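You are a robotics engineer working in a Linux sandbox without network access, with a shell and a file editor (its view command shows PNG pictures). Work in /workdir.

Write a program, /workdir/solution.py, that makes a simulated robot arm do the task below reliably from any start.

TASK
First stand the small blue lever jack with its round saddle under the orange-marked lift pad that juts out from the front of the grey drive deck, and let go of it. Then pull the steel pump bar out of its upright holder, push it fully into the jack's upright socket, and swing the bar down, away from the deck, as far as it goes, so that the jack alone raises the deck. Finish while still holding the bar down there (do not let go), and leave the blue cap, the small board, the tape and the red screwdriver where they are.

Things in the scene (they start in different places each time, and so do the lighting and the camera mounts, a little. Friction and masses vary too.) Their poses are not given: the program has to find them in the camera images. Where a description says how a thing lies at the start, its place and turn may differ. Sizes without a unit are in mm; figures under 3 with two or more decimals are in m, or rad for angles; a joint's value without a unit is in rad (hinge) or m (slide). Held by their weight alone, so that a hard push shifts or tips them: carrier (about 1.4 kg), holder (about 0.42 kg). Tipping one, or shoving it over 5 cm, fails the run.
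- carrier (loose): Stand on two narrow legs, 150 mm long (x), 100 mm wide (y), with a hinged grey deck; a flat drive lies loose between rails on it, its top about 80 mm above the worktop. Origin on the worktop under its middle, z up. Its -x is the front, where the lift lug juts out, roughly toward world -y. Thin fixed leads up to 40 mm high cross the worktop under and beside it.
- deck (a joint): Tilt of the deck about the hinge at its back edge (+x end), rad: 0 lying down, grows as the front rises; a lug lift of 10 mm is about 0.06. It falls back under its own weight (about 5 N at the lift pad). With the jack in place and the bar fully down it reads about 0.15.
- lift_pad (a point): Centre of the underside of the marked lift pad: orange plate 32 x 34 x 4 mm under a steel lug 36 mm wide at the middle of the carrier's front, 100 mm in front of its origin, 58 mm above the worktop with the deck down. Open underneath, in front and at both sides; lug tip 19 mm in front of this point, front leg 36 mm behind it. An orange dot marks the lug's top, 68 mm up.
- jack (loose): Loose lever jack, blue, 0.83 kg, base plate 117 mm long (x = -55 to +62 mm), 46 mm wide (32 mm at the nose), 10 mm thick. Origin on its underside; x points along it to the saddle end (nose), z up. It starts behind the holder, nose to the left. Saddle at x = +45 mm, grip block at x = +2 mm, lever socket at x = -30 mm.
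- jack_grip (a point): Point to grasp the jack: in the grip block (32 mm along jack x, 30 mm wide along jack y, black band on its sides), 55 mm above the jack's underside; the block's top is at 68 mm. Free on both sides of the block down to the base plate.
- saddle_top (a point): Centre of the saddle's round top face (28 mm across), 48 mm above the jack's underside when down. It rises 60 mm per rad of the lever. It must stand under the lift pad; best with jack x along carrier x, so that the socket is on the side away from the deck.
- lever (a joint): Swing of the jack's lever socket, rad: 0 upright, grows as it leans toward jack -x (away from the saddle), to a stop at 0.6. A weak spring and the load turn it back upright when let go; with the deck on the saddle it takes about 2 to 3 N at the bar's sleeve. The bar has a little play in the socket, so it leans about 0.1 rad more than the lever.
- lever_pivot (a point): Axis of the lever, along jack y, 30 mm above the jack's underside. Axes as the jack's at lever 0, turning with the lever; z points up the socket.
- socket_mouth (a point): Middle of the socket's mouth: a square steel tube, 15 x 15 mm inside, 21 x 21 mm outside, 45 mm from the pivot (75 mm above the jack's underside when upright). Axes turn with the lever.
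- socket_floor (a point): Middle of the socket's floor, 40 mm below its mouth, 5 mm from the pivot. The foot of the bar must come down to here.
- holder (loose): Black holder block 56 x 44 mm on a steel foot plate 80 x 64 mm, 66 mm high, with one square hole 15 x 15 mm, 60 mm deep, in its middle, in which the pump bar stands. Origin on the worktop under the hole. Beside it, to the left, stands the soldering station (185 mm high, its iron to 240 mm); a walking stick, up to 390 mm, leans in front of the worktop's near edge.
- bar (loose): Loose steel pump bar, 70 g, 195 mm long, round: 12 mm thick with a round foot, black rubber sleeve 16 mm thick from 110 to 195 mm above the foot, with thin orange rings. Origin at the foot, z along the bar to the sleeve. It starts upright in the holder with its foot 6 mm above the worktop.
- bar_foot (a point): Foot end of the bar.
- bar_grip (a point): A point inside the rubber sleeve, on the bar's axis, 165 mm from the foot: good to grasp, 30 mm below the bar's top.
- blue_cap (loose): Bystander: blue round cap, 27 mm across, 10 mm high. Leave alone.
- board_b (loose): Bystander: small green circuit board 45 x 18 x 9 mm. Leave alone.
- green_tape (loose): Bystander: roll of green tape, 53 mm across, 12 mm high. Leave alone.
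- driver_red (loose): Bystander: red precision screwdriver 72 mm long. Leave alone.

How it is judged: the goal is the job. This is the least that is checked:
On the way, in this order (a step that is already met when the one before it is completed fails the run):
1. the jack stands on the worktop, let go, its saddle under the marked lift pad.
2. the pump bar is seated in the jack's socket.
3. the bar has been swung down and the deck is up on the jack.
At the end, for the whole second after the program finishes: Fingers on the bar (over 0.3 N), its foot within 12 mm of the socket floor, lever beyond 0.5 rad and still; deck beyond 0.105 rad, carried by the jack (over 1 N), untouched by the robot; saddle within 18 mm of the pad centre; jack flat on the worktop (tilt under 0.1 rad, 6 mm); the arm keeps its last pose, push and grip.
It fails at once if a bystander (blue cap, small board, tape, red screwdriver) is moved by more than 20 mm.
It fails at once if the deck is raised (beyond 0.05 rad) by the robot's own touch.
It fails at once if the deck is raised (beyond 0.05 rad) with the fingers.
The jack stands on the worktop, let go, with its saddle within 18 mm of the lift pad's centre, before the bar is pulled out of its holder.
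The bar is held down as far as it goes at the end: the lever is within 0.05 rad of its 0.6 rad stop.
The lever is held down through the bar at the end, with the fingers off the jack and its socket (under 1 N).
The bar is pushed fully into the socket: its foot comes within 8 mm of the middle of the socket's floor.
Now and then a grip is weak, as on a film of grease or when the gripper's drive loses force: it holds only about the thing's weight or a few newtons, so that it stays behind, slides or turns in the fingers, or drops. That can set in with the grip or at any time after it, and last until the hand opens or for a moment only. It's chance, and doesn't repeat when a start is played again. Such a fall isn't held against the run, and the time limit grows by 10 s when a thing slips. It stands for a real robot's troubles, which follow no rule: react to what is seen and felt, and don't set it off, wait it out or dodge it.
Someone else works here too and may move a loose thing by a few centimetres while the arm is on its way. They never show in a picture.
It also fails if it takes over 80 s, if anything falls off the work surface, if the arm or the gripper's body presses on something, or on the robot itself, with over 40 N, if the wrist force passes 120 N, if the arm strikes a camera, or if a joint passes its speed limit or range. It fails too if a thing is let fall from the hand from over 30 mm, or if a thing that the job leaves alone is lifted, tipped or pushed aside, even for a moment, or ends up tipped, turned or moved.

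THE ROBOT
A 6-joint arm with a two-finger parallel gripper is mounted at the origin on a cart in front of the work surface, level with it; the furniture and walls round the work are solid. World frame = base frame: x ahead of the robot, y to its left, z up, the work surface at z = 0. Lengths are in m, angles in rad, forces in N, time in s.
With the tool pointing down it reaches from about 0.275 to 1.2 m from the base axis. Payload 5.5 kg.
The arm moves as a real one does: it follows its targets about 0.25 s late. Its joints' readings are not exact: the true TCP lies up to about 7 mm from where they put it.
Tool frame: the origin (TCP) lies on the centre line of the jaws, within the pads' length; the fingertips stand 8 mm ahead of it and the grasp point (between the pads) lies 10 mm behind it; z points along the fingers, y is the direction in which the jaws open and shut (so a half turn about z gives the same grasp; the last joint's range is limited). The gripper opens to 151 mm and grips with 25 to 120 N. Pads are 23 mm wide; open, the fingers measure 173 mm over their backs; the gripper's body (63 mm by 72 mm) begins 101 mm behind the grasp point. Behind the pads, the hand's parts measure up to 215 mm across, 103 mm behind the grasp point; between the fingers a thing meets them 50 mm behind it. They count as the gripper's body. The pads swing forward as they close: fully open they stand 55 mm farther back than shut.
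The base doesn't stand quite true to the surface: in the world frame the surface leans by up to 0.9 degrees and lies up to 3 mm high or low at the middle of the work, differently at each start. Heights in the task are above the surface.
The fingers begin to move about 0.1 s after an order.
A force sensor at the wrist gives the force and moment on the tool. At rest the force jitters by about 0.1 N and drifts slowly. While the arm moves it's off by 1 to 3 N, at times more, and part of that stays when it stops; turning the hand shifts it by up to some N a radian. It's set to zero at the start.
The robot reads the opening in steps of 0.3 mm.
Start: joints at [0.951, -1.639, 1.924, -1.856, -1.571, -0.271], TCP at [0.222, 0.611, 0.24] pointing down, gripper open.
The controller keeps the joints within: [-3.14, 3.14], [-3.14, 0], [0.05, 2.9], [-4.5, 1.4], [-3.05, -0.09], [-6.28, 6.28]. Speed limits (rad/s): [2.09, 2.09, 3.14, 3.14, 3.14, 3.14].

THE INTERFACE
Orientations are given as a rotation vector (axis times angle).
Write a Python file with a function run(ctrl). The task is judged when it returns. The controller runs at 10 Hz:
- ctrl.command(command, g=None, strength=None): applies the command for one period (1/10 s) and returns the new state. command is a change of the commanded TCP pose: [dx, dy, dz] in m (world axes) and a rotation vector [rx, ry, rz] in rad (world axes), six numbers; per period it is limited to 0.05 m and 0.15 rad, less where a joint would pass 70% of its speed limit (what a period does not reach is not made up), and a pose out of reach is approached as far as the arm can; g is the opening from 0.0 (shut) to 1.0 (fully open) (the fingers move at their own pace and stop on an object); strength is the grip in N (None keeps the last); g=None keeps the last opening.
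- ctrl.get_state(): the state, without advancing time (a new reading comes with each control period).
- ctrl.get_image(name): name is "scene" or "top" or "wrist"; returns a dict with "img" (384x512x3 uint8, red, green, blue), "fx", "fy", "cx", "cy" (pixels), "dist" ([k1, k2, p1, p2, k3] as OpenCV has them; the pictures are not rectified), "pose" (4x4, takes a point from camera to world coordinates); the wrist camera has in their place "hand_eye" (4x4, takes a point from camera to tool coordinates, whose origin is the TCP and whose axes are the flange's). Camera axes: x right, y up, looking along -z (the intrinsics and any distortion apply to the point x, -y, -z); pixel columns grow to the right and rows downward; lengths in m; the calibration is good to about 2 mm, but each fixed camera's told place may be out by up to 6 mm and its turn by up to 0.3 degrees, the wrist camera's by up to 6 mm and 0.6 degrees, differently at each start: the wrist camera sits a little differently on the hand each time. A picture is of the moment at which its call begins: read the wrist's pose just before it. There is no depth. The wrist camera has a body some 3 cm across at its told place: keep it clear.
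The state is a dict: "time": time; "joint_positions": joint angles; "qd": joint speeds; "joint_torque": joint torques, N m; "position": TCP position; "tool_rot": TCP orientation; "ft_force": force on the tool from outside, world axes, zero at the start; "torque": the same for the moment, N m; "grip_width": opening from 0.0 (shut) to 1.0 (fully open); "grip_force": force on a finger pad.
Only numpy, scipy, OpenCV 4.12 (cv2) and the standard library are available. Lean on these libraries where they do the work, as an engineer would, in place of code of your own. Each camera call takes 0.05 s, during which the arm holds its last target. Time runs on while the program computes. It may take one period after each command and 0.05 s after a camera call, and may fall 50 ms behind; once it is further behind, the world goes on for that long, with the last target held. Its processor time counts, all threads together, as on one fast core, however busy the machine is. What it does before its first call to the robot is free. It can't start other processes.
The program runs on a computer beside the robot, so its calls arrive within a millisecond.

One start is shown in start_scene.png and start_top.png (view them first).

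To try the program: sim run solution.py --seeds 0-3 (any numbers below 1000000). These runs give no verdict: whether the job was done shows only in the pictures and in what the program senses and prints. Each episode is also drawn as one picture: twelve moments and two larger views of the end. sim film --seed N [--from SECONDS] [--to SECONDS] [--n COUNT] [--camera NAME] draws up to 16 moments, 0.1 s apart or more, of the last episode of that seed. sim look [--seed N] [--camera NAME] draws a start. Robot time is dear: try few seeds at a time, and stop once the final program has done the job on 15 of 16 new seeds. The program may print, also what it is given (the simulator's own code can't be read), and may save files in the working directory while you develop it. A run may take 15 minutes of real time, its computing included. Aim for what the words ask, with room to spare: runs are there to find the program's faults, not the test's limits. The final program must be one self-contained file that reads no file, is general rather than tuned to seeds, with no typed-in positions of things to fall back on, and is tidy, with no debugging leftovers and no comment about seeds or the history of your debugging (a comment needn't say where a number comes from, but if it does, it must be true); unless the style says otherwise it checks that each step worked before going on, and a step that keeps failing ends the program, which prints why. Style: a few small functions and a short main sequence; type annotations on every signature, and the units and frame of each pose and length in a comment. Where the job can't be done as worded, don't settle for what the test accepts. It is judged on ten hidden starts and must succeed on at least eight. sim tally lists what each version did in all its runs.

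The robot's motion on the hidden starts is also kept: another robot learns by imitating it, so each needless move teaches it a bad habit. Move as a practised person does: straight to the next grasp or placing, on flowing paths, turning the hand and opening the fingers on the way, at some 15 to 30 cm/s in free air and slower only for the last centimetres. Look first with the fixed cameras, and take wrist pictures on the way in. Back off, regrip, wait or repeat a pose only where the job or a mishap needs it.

View /workdir/start_scene.png

View /workdir/start_top.png

```bash
cd /workdir; ls -la; sim --help; nproc; python3 -c "import cv2,scipy,numpy;print(cv2.__version__,scipy.__version__,numpy.__version__)"
```

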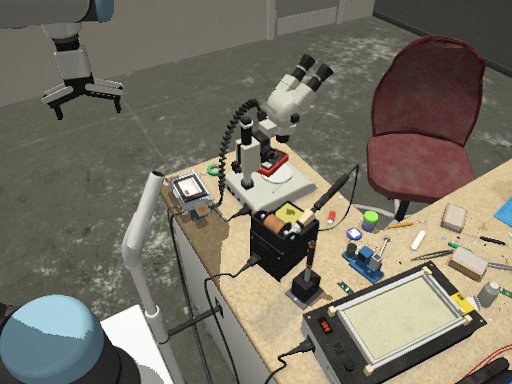

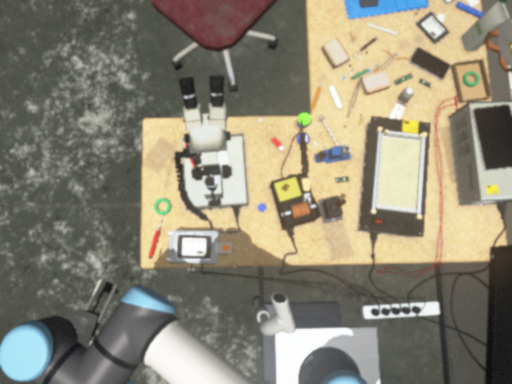

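```text
total 648
drwxr-xr-x  3 agent agent   4096 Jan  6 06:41 .
drwxr-xr-x 23 root  root    4096 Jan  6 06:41 ..
drwxr-xr-x  2 agent agent   4096 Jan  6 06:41 pics
-rw-r--r--  1 agent agent 342298 Jan  1  1970 start_scene.png
-rw-r--r--  1 agent agent 306988 Jan  1  1970 start_top.png
usage: sim [-h] {run,look,film,tally} ...

positional arguments:
  {run,look,film,tally}

options:
  -h, --help            show this help message and exit
4
4.12.0 1.16.1 2.3.5
```

```bash
cd /workdir; for c in run look film tally; do sim $c --help; done; ls pics
cat > probe.py <<'E'
import numpy as np, pickle, cv2, time, os
def run(ctrl):
    s=ctrl.get_state(); print(s)
    d={}
    for n in ("scene","top","wrist"):
        d[n]=ctrl.get_image(n); print(n,{k:v for k,v in d[n].items() if k!='img'})
    d['s']=s
    os.makedirs('data',exist_ok=True)
    k=len(os.listdir('data'))
    pickle.dump(d,open(f'data/start{k}.pkl','wb'))
E
sim run probe.py --seeds 0
```

```text
usage: sim run [-h] [--seeds SEEDS] [--film] program

positional arguments:
  program

options:
  -h, --help     show this help message and exit
  --seeds SEEDS
  --film
usage: sim look [-h] [--seed SEED] [--camera CAMERA]

options:
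  -h, --help       show this help message and exit
  --seed SEED
  --camera CAMERA
usage: sim film [-h] [--seed SEED] [--from START] [--to STOP] [--n N]
                [--camera CAMERA]

options:
  -h, --help       show this help message and exit
  --seed SEED
  --from START
  --to STOP
  --n N
  --camera CAMERA
usage: sim tally [-h] [program]

positional arguments:
  program

options:
  -h, --help  show this help message and exit
seed 0: ran (1.45 s)
  peaks (forces smoothed over 0.04 s; joint_speed as a share of its limit): {'wrist_N': 0.03, 'joint_speed': 0.0}
  printed:
    {'time': 0.0, 'joint_positions': array([ 0.95098646, -1.6387074 ,  1.92422579, -1.85629493, -1.57079996,
           -0.27103519]), 'qd': array([ 0.00062354, -0.00031398, -0.00097153, -0.00068681, -0.00040584,
           -0.00037988]), 'joint_torque': array([ 2.53110475e-02, -4.11873078e+01, -4.69537793e+01, -4.51098571e+00,
           -2.20559860e-02,  9.91365626e-03]), 'position': array([0.22215986, 0.61085593, 0.23999767]), 'tool_rot': array([ 2.57317147e+00,  1.80231241e+00, -2.73935842e-05]), 'ft_force': array([0., 0., 0.]), 'torque': array([-3.72108151e-05, -5.23568056e-04,  3.16711762e-04]), 'grip_force': 0.0, 'grip_width': 0.9990716180371354}
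    scene {'fx': 380.73521788227464, 'fy': 380.73521788227464, 'cx': 256.31836431403354, 'cy': 190.97522901132547, 'dist': array([-0.06971111,  0.        ,  0.        ,  0.        ,  0.        ]), 'pose': array([[ 0.84997388,  0.37798169, -0.3669799 ,  0.15729136],
           [-0.52599861,  0.56987824, -0.63131945, -0.41631042],
           [-0.02949333,  0.72963596,  0.68319947,  0.8164575 ],
           [ 0.        ,  0.        ,  0.        ,  1.        ]])}
    top {'fx': 447.61731028032125, 'fy': 447.61731028032125, 'cx': 251.26276393296456, 'cy': 192.73775151295055, 'dist': array([-0.00161775,  0.        ,  0.        ,  0.        ,  0.        ]), 'pose': array([[ 0.00264485,  0.99198192, -0.12635216,  0.39024283],
           [-0.99997633,  0.00182113, -0.00663431,  0.24372451],
           [-0.00635101,  0.12636671,  0.99196326,  1.42896145],
           [ 0.        ,  0.        ,  0.        ,  1.        ]])}
    wrist {'fx': 423.7602480588594, 'fy': 423.7602480588594, 'cx': 255.39031193089914, 'cy': 190.9881151721063, 'dist': array([-0.09332722,  0.        ,  0.        ,  0.        ,  0.        ]), 'hand_eye': array([[ 4.77040376e-04,  9.39928465e-01,  3.41371137e-01,
             9.32422695e-02],
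           [ 9.99999868e-01, -5.13456352e-04,  1.63222007e-05,
            -8.35902829e-03],
           [ 1.90620880e-04,  3.41371085e-01, -9.39928586e-01,
            -2.15382382e-01],
           [ 0.00000000e+00,  0.00000000e+00,  0.00000000e+00,
             1.00000000e+00]])}
1 run
```

```bash
cd /workdir; sim run probe.py --seeds 1-7 | grep -E "seed|array\(\[\[" | cut -c1-200 | head -20; ls data pics; python3 - <<'E'
import pickle,cv2,numpy as np
for k in range(8):
    d=pickle.load(open(f'data/start{k}.pkl','rb'))
    for n in ('scene','top','wrist'):
        cv2.imwrite(f'pics/s{k}_{n}.png',cv2.resize(d[n]['img'][:,:,::-1],None,fx=3,fy=3,interpolation=cv2.INTER_CUBIC))
E
```

View /workdir/pics/s0_scene.png

View /workdir/pics/s0_top.png

View /workdir/pics/s0_wrist.png

```text
seed 1: ran (1.45 s)
    scene {'fx': 380.73521788227464, 'fy': 380.73521788227464, 'cx': 256.31836431403354, 'cy': 190.97522901132547, 'dist': array([-0.06971111,  0.        ,  0.        ,  0.        ,  0.        ]), 'po
    top {'fx': 447.61731028032125, 'fy': 447.61731028032125, 'cx': 251.26276393296456, 'cy': 192.73775151295055, 'dist': array([-0.00161775,  0.        ,  0.        ,  0.        ,  0.        ]), 'pose
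    wrist {'fx': 423.7602480588594, 'fy': 423.7602480588594, 'cx': 255.39031193089914, 'cy': 190.9881151721063, 'dist': array([-0.09332722,  0.        ,  0.        ,  0.        ,  0.        ]), 'hand_
seed 2: ran (1.45 s)
    scene {'fx': 380.73521788227464, 'fy': 380.73521788227464, 'cx': 256.31836431403354, 'cy': 190.97522901132547, 'dist': array([-0.06971111,  0.        ,  0.        ,  0.        ,  0.        ]), 'po
    top {'fx': 447.61731028032125, 'fy': 447.61731028032125, 'cx': 251.26276393296456, 'cy': 192.73775151295055, 'dist': array([-0.00161775,  0.        ,  0.        ,  0.        ,  0.        ]), 'pose
    wrist {'fx': 423.7602480588594, 'fy': 423.7602480588594, 'cx': 255.39031193089914, 'cy': 190.9881151721063, 'dist': array([-0.09332722,  0.        ,  0.        ,  0.        ,  0.        ]), 'hand_
seed 3: ran (1.45 s)
    scene {'fx': 380.73521788227464, 'fy': 380.73521788227464, 'cx': 256.31836431403354, 'cy': 190.97522901132547, 'dist': array([-0.06971111,  0.        ,  0.        ,  0.        ,  0.        ]), 'po
    top {'fx': 447.61731028032125, 'fy': 447.61731028032125, 'cx': 251.26276393296456, 'cy': 192.73775151295055, 'dist': array([-0.00161775,  0.        ,  0.        ,  0.        ,  0.        ]), 'pose
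    wrist {'fx': 423.7602480588594, 'fy': 423.7602480588594, 'cx': 255.39031193089914, 'cy': 190.9881151721063, 'dist': array([-0.09332722,  0.        ,  0.        ,  0.        ,  0.        ]), 'hand_
seed 4: ran (1.45 s)
    scene {'fx': 380.73521788227464, 'fy': 380.73521788227464, 'cx': 256.31836431403354, 'cy': 190.97522901132547, 'dist': array([-0.06971111,  0.        ,  0.        ,  0.        ,  0.        ]), 'po
    top {'fx': 447.61731028032125, 'fy': 447.61731028032125, 'cx': 251.26276393296456, 'cy': 192.73775151295055, 'dist': array([-0.00161775,  0.        ,  0.        ,  0.        ,  0.        ]), 'pose
    wrist {'fx': 423.7602480588594, 'fy': 423.7602480588594, 'cx': 255.39031193089914, 'cy': 190.9881151721063, 'dist': array([-0.09332722,  0.        ,  0.        ,  0.        ,  0.        ]), 'hand_
seed 5: ran (1.45 s)
    scene {'fx': 380.73521788227464, 'fy': 380.73521788227464, 'cx': 256.31836431403354, 'cy': 190.97522901132547, 'dist': array([-0.06971111,  0.        ,  0.        ,  0.        ,  0.        ]), 'po
    top {'fx': 447.61731028032125, 'fy': 447.61731028032125, 'cx': 251.26276393296456, 'cy': 192.73775151295055, 'dist': array([-0.00161775,  0.        ,  0.        ,  0.        ,  0.        ]), 'pose
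    wrist {'fx': 423.7602480588594, 'fy': 423.7602480588594, 'cx': 255.39031193089914, 'cy': 190.9881151721063, 'dist': array([-0.09332722,  0.        ,  0.        ,  0.        ,  0.        ]), 'hand_
data:
start0.pkl
start1.pkl
start2.pkl
start3.pkl
start4.pkl
start5.pkl
start6.pkl
start7.pkl

pics:
```

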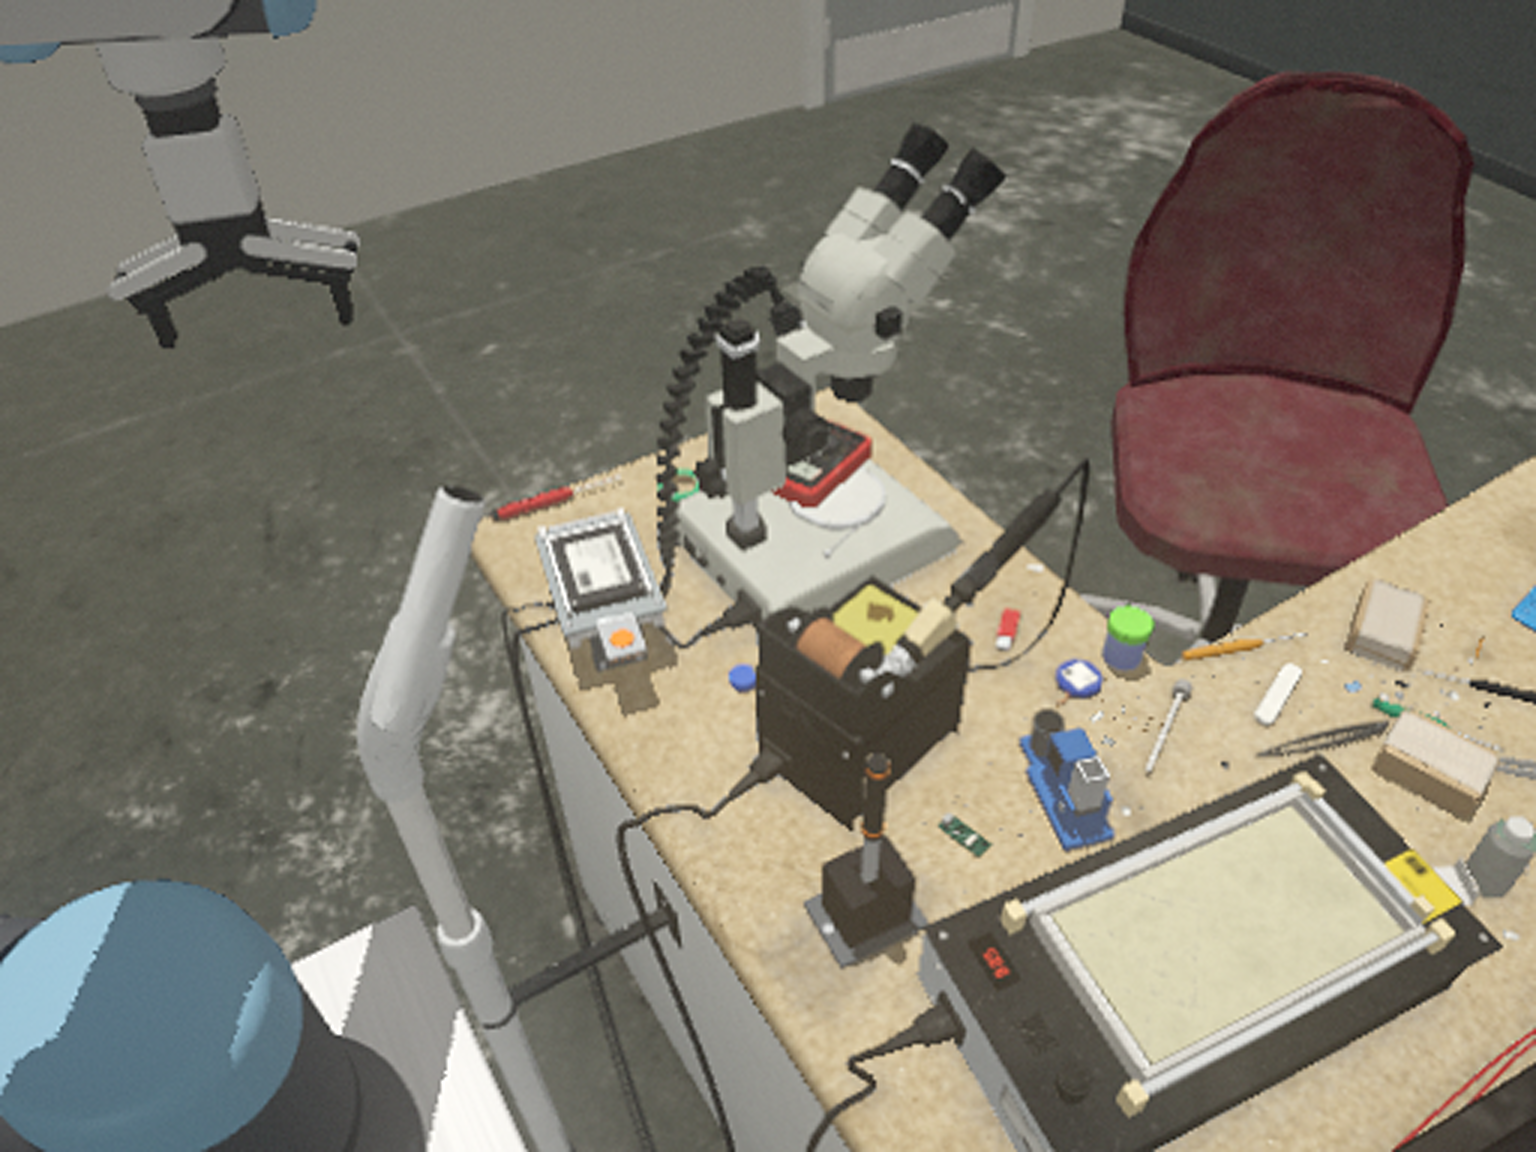

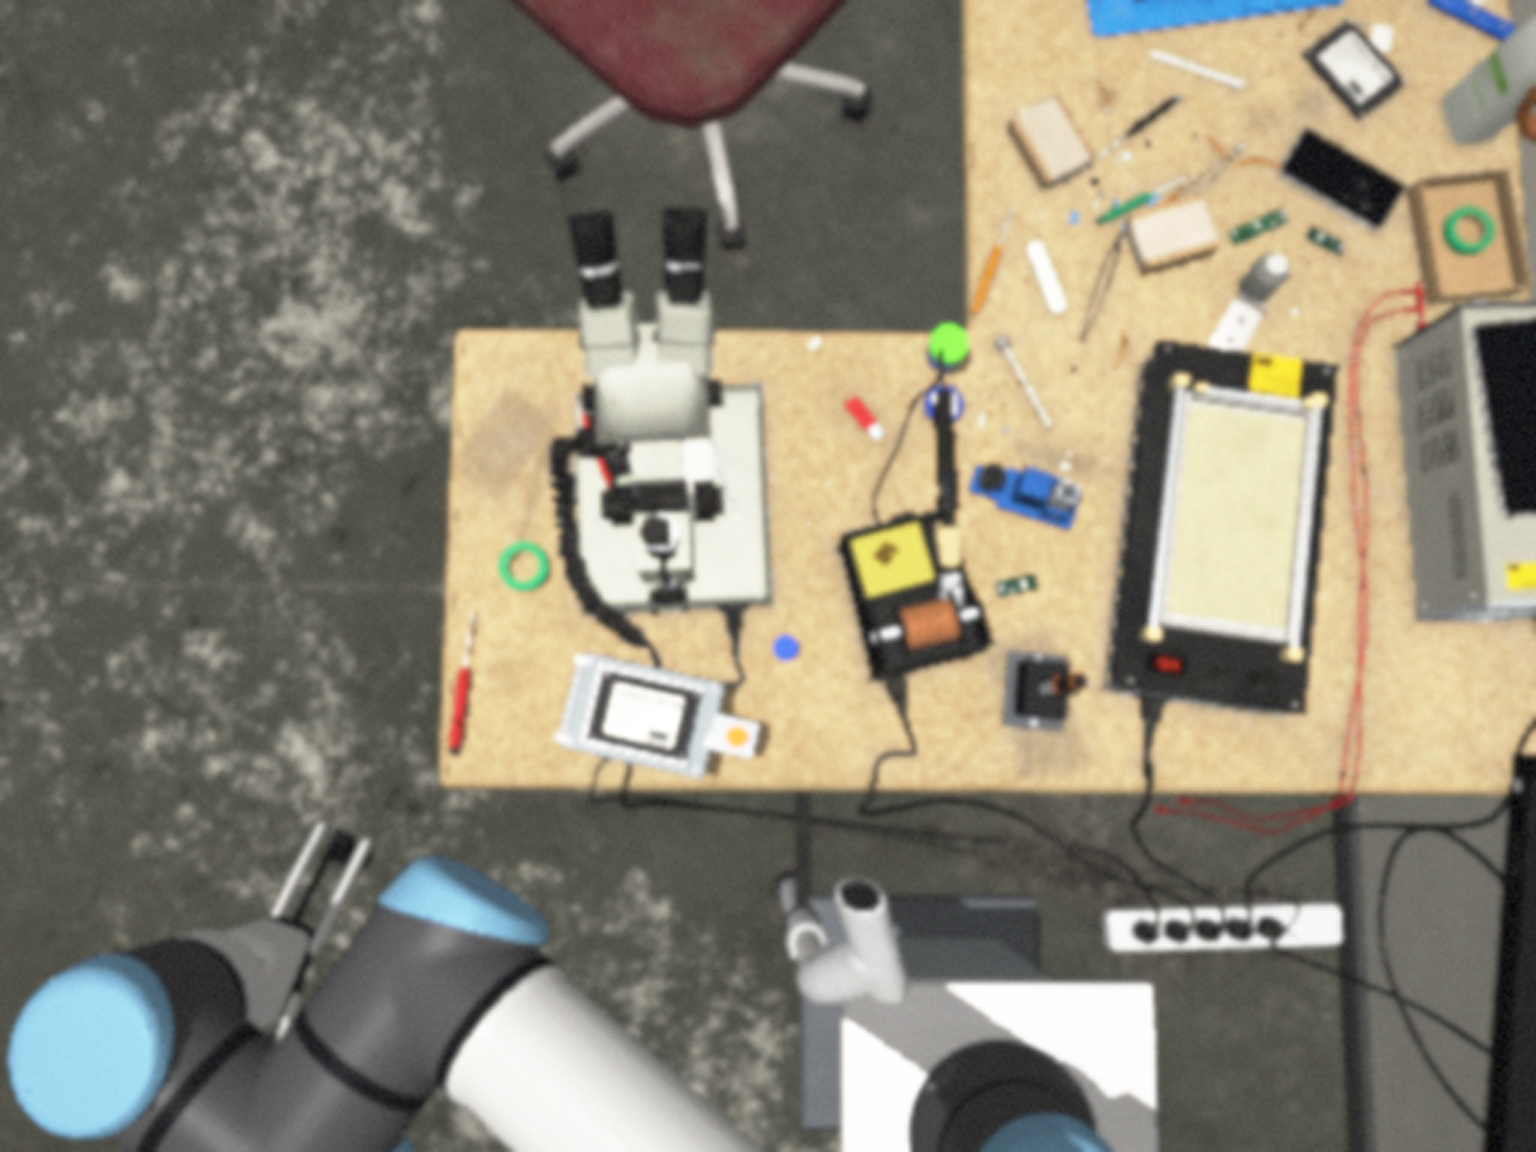

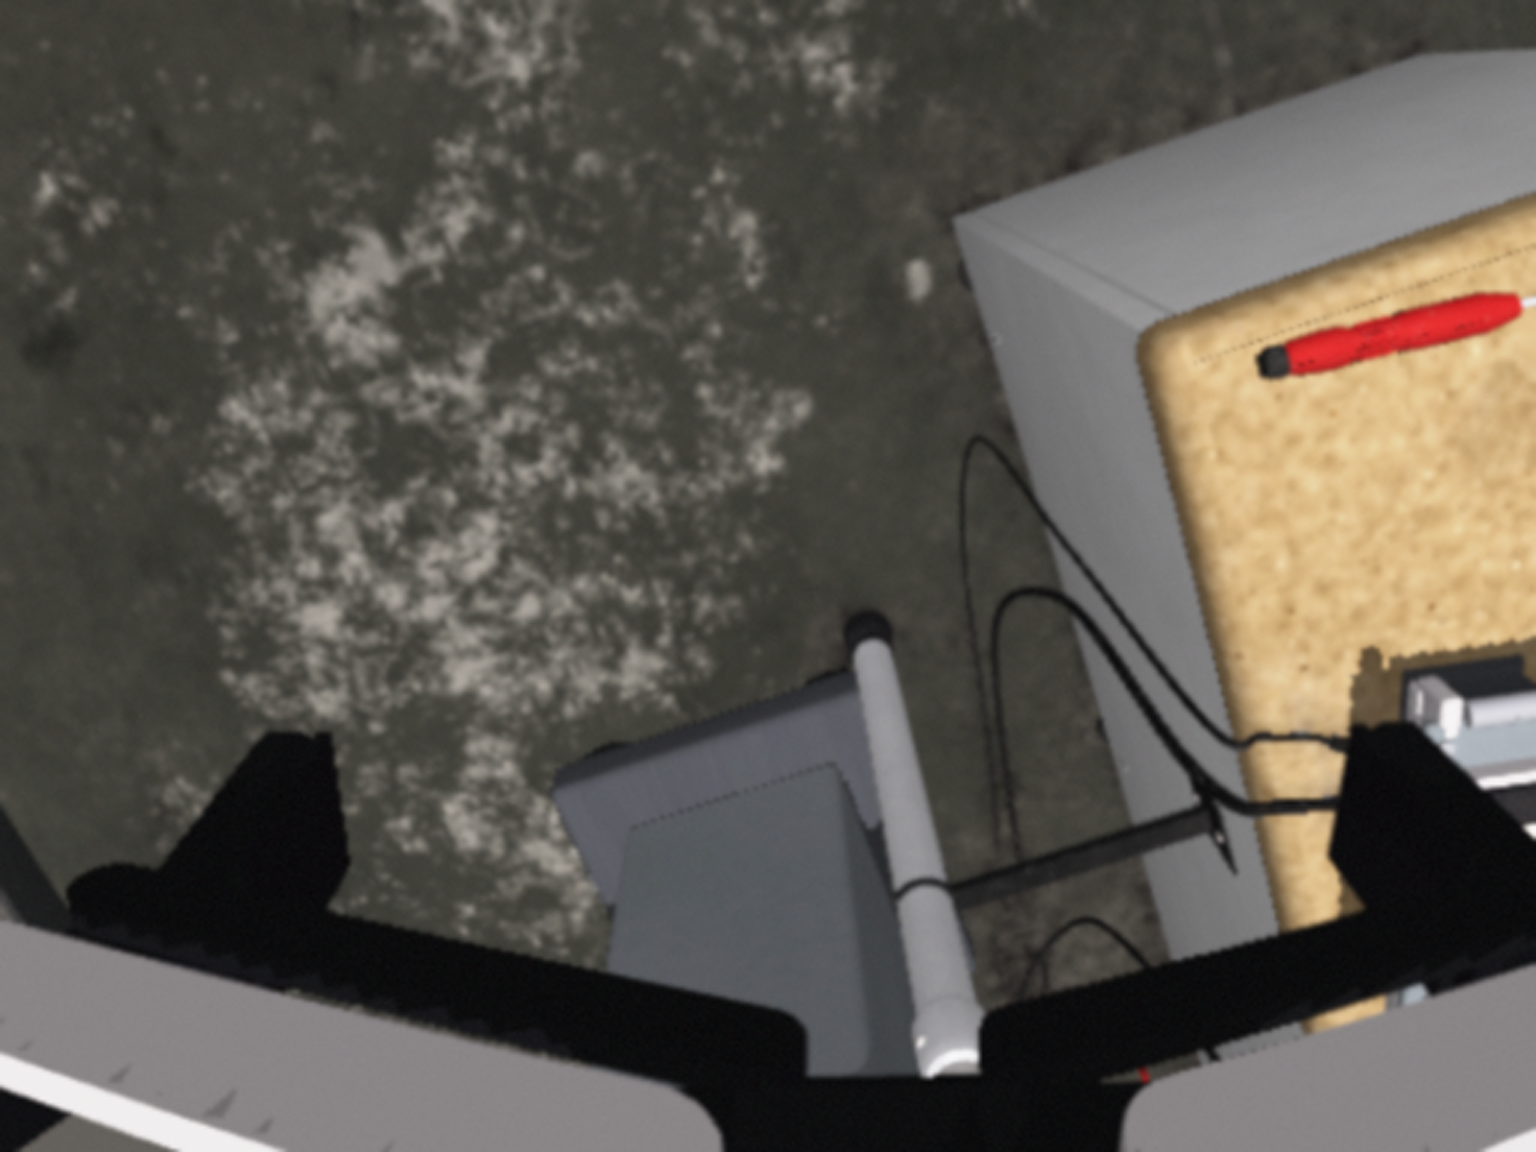

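```bash
cd /workdir; cat > dev.py <<'E'
import pickle,cv2,numpy as np
from scipy.spatial.transform import Rotation as R
def K(c): return np.array([[c['fx'],0,c['cx']],[0,c['fy'],c['cy']],[0,0,1.]])
F=np.diag([1,-1,-1.])
def proj(c,P):
    T=c['pose'];q=(np.asarray(P,float).reshape(-1,3)-T[:3,3])@T[:3,:3]@F
    return cv2.projectPoints(q,np.zeros(3),np.zeros(3),K(c),c['dist'])[0][:,0]
def ray(c,uv):
    n=cv2.undistortPoints(np.array(uv,float).reshape(1,1,2),K(c),c['dist'])[0,0]
    d=c['pose'][:3,:3]@F@np.array([*n,1]);return c['pose'][:3,3],d/np.linalg.norm(d)
def onz(c,uv,z):
    o,d=ray(c,uv);return o+d*(z-o[2])/d[2]
def tri(*rs):
    A=sum(np.eye(3)-np.outer(d,d) for o,d in rs);b=sum((np.eye(3)-np.outer(d,d))@o for o,d in rs)
    p=np.linalg.solve(A,b);return p,[np.linalg.norm(np.cross(p-o,d)) for o,d in rs]
def ortho(c,z,x0,x1,y0,y1,r):
    xs=np.arange(x1,x0,-r);ys=np.arange(y1,y0,-r)
    X,Y=np.meshgrid(xs,ys,indexing='ij');uv=proj(c,np.stack([X,Y,X*0+z],-1)).reshape(*X.shape,2).astype('f4')
    return cv2.remap(c['img'],uv[...,0],uv[...,1],cv2.INTER_CUBIC)
def load(k): return pickle.load(open(f'data/start{k}.pkl','rb'))
E
python3 - <<'E'
from dev import *
ims=[];sc=[]
for k in range(8):
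    d=load(k);ims.append(ortho(d['top'],0.03,0.3,0.8,-0.15,0.6,0.001)); sc.append(cv2.resize(d['scene']['img'][130:340,150:420],None,fx=2.5,fy=2.5,interpolation=cv2.INTER_CUBIC))
    print(d['top']['pose'][:3,3],d['scene']['pose'][:3,3],d['wrist']['hand_eye'][:3,3],d['s']['position'])
cv2.imwrite('pics/a.png',np.vstack([np.hstack(ims[i:i+2]) for i in range(0,8,2)])[:,:,::-1])
cv2.imwrite('pics/b.png',np.vstack([np.hstack(sc[i:i+2]) for i in range(0,8,2)])[:,:,::-1])
d=load(0)
for n,a,b in [('dot',(622,638),(737,737)),('bartop',(878,764),(1078,682)),('stick',(461,493),(860,895)),('eyeR',(985,162),(685,215)),('eyeL',(928,135),(592,217)),('column',(738,330),(657,530)),('iron',(1055,497),(944,392)),('ironcable',(1086,462),(942,352)),('saddle',(1047,720),(992,477)),('socket',(1091,768),(1067,495)),('cap',(742,675),(786,648)),('spool',(828,640),(930,622)),('sponge',(880,610),(886,553)),('green',(1130,620),(948,343)),('goose',(755,275),(562,445)),('knobR',(890,322),(714,392)),('head',(850,250),(650,395))]:
    print(n,tri(ray(d['scene'],(np.array(a)-1)/3),ray(d['top'],(np.array(b)-1)/3)))
E
```

View /workdir/pics/a.png

View /workdir/pics/b.png

```text
[0.39024283 0.24372451 1.42896145] [ 0.15729136 -0.41631042  0.8164575 ] [ 0.09324227 -0.00835903 -0.21538238] [0.22215986 0.61085593 0.23999767]
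[0.36968157 0.23078095 1.44060303] [ 0.14966698 -0.40166301  0.82103429] [ 0.09324505 -0.00835979 -0.21537774] [0.2221479  0.61088167 0.24000925]
[0.37209275 0.22234865 1.44940263] [ 0.15023822 -0.41834091  0.81928071] [ 0.09325057 -0.00836072 -0.21536304] [0.22214537 0.6108682  0.23999617]
[0.40731586 0.24613222 1.42335463] [ 0.18348879 -0.39040985  0.82672583] [ 0.0932414  -0.00835766 -0.21537487] [0.22215988 0.61087688 0.24000553]
[0.40434987 0.24692818 1.42252459] [ 0.17593457 -0.38504145  0.85135419] [ 0.09323779 -0.00835594 -0.21537503] [0.22214867 0.61086753 0.23999786]
[0.36666228 0.22469309 1.44740854] [ 0.16420529 -0.3923271   0.8115569 ] [ 0.0932515  -0.00836177 -0.21536804] [0.22215499 0.61088226 0.24001627]
[0.38955445 0.22084512 1.45329348] [ 0.1838688  -0.38380917  0.84916011] [ 0.09324189 -0.00835809 -0.21537642] [0.22217604 0.61086425 0.24001627]
[0.38099654 0.23660977 1.41875479] [ 0.13744252 -0.41269051  0.80676709] [ 0.09323617 -0.00835476 -0.21537176] [0.22217107 0.61088202 0.24000846]
dot (array([0.40163508, 0.27079435, 0.07432989]), [np.float64(0.0018373528690483283), np.float64(0.00183735286904828)])
bartop (array([ 0.45251422, -0.04362823,  0.19724395]), [np.float64(0.00046205833075995876), np.float64(0.0004620583307599123)])
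stick (array([0.27689809, 0.16947469, 0.36779931]), [np.float64(0.0026078950756428737), np.float64(0.0026078950756429696)])
eyeR (array([0.81271992, 0.30791281, 0.40238714]), [np.float64(0.0015435169386336712), np.float64(0.0015435169386336122)])
eyeL (array([0.80978619, 0.38273108, 0.40264502]), [np.float64(0.002788726709749249), np.float64(0.002788726709749262)])
column (array([0.57427622, 0.33531043, 0.30144673]), [np.float64(0.0017854156472831453), np.float64(0.0017854156472829933)])
iron (array([0.71632969, 0.07897817, 0.22576597]), [np.float64(0.001029841667823904), np.float64(0.0010298416678239373)])
ironcable (array([0.7488217 , 0.08255947, 0.2451504 ]), [np.float64(0.000451796427112905), np.float64(0.0004517964271130089)])
saddle (array([0.67402166, 0.00534426, 0.04660289]), [np.float64(0.000712177642595974), np.float64(0.0007121776425959747)])
socket (array([ 0.65040476, -0.06665657,  0.07467091]), [np.float64(0.00022152562393631988), np.float64(0.00022152562393596618)])
cap (array([0.49535314, 0.22091033, 0.01376372]), [np.float64(0.0021963432194405984), np.float64(0.00219634321944054)])
spool (array([0.5061526 , 0.08942028, 0.17147561]), [np.float64(0.004467912507319276), np.float64(0.004467912507319109)])
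sponge (array([0.57989587, 0.12531572, 0.13314546]), [np.float64(0.0015533941195730603), np.float64(0.0015533941195729401)])
green (array([0.81649784, 0.05023198, 0.05194709]), [np.float64(0.0012764394780450526), np.float64(0.0012764394780452272)])
goose (array([0.64639166, 0.4201872 , 0.29471615]), [np.float64(0.005219734600846328), np.float64(0.005219734600846385)])
knobR (array([0.69924939, 0.28738039, 0.29047398]), [np.float64(0.00022066299574999463), np.float64(0.0002206629957501927)])
head (array([0.68573954, 0.33699167, 0.34195426]), [np.float64(0.003183050137853913), np.float64(0.0031830501378538024)])
```

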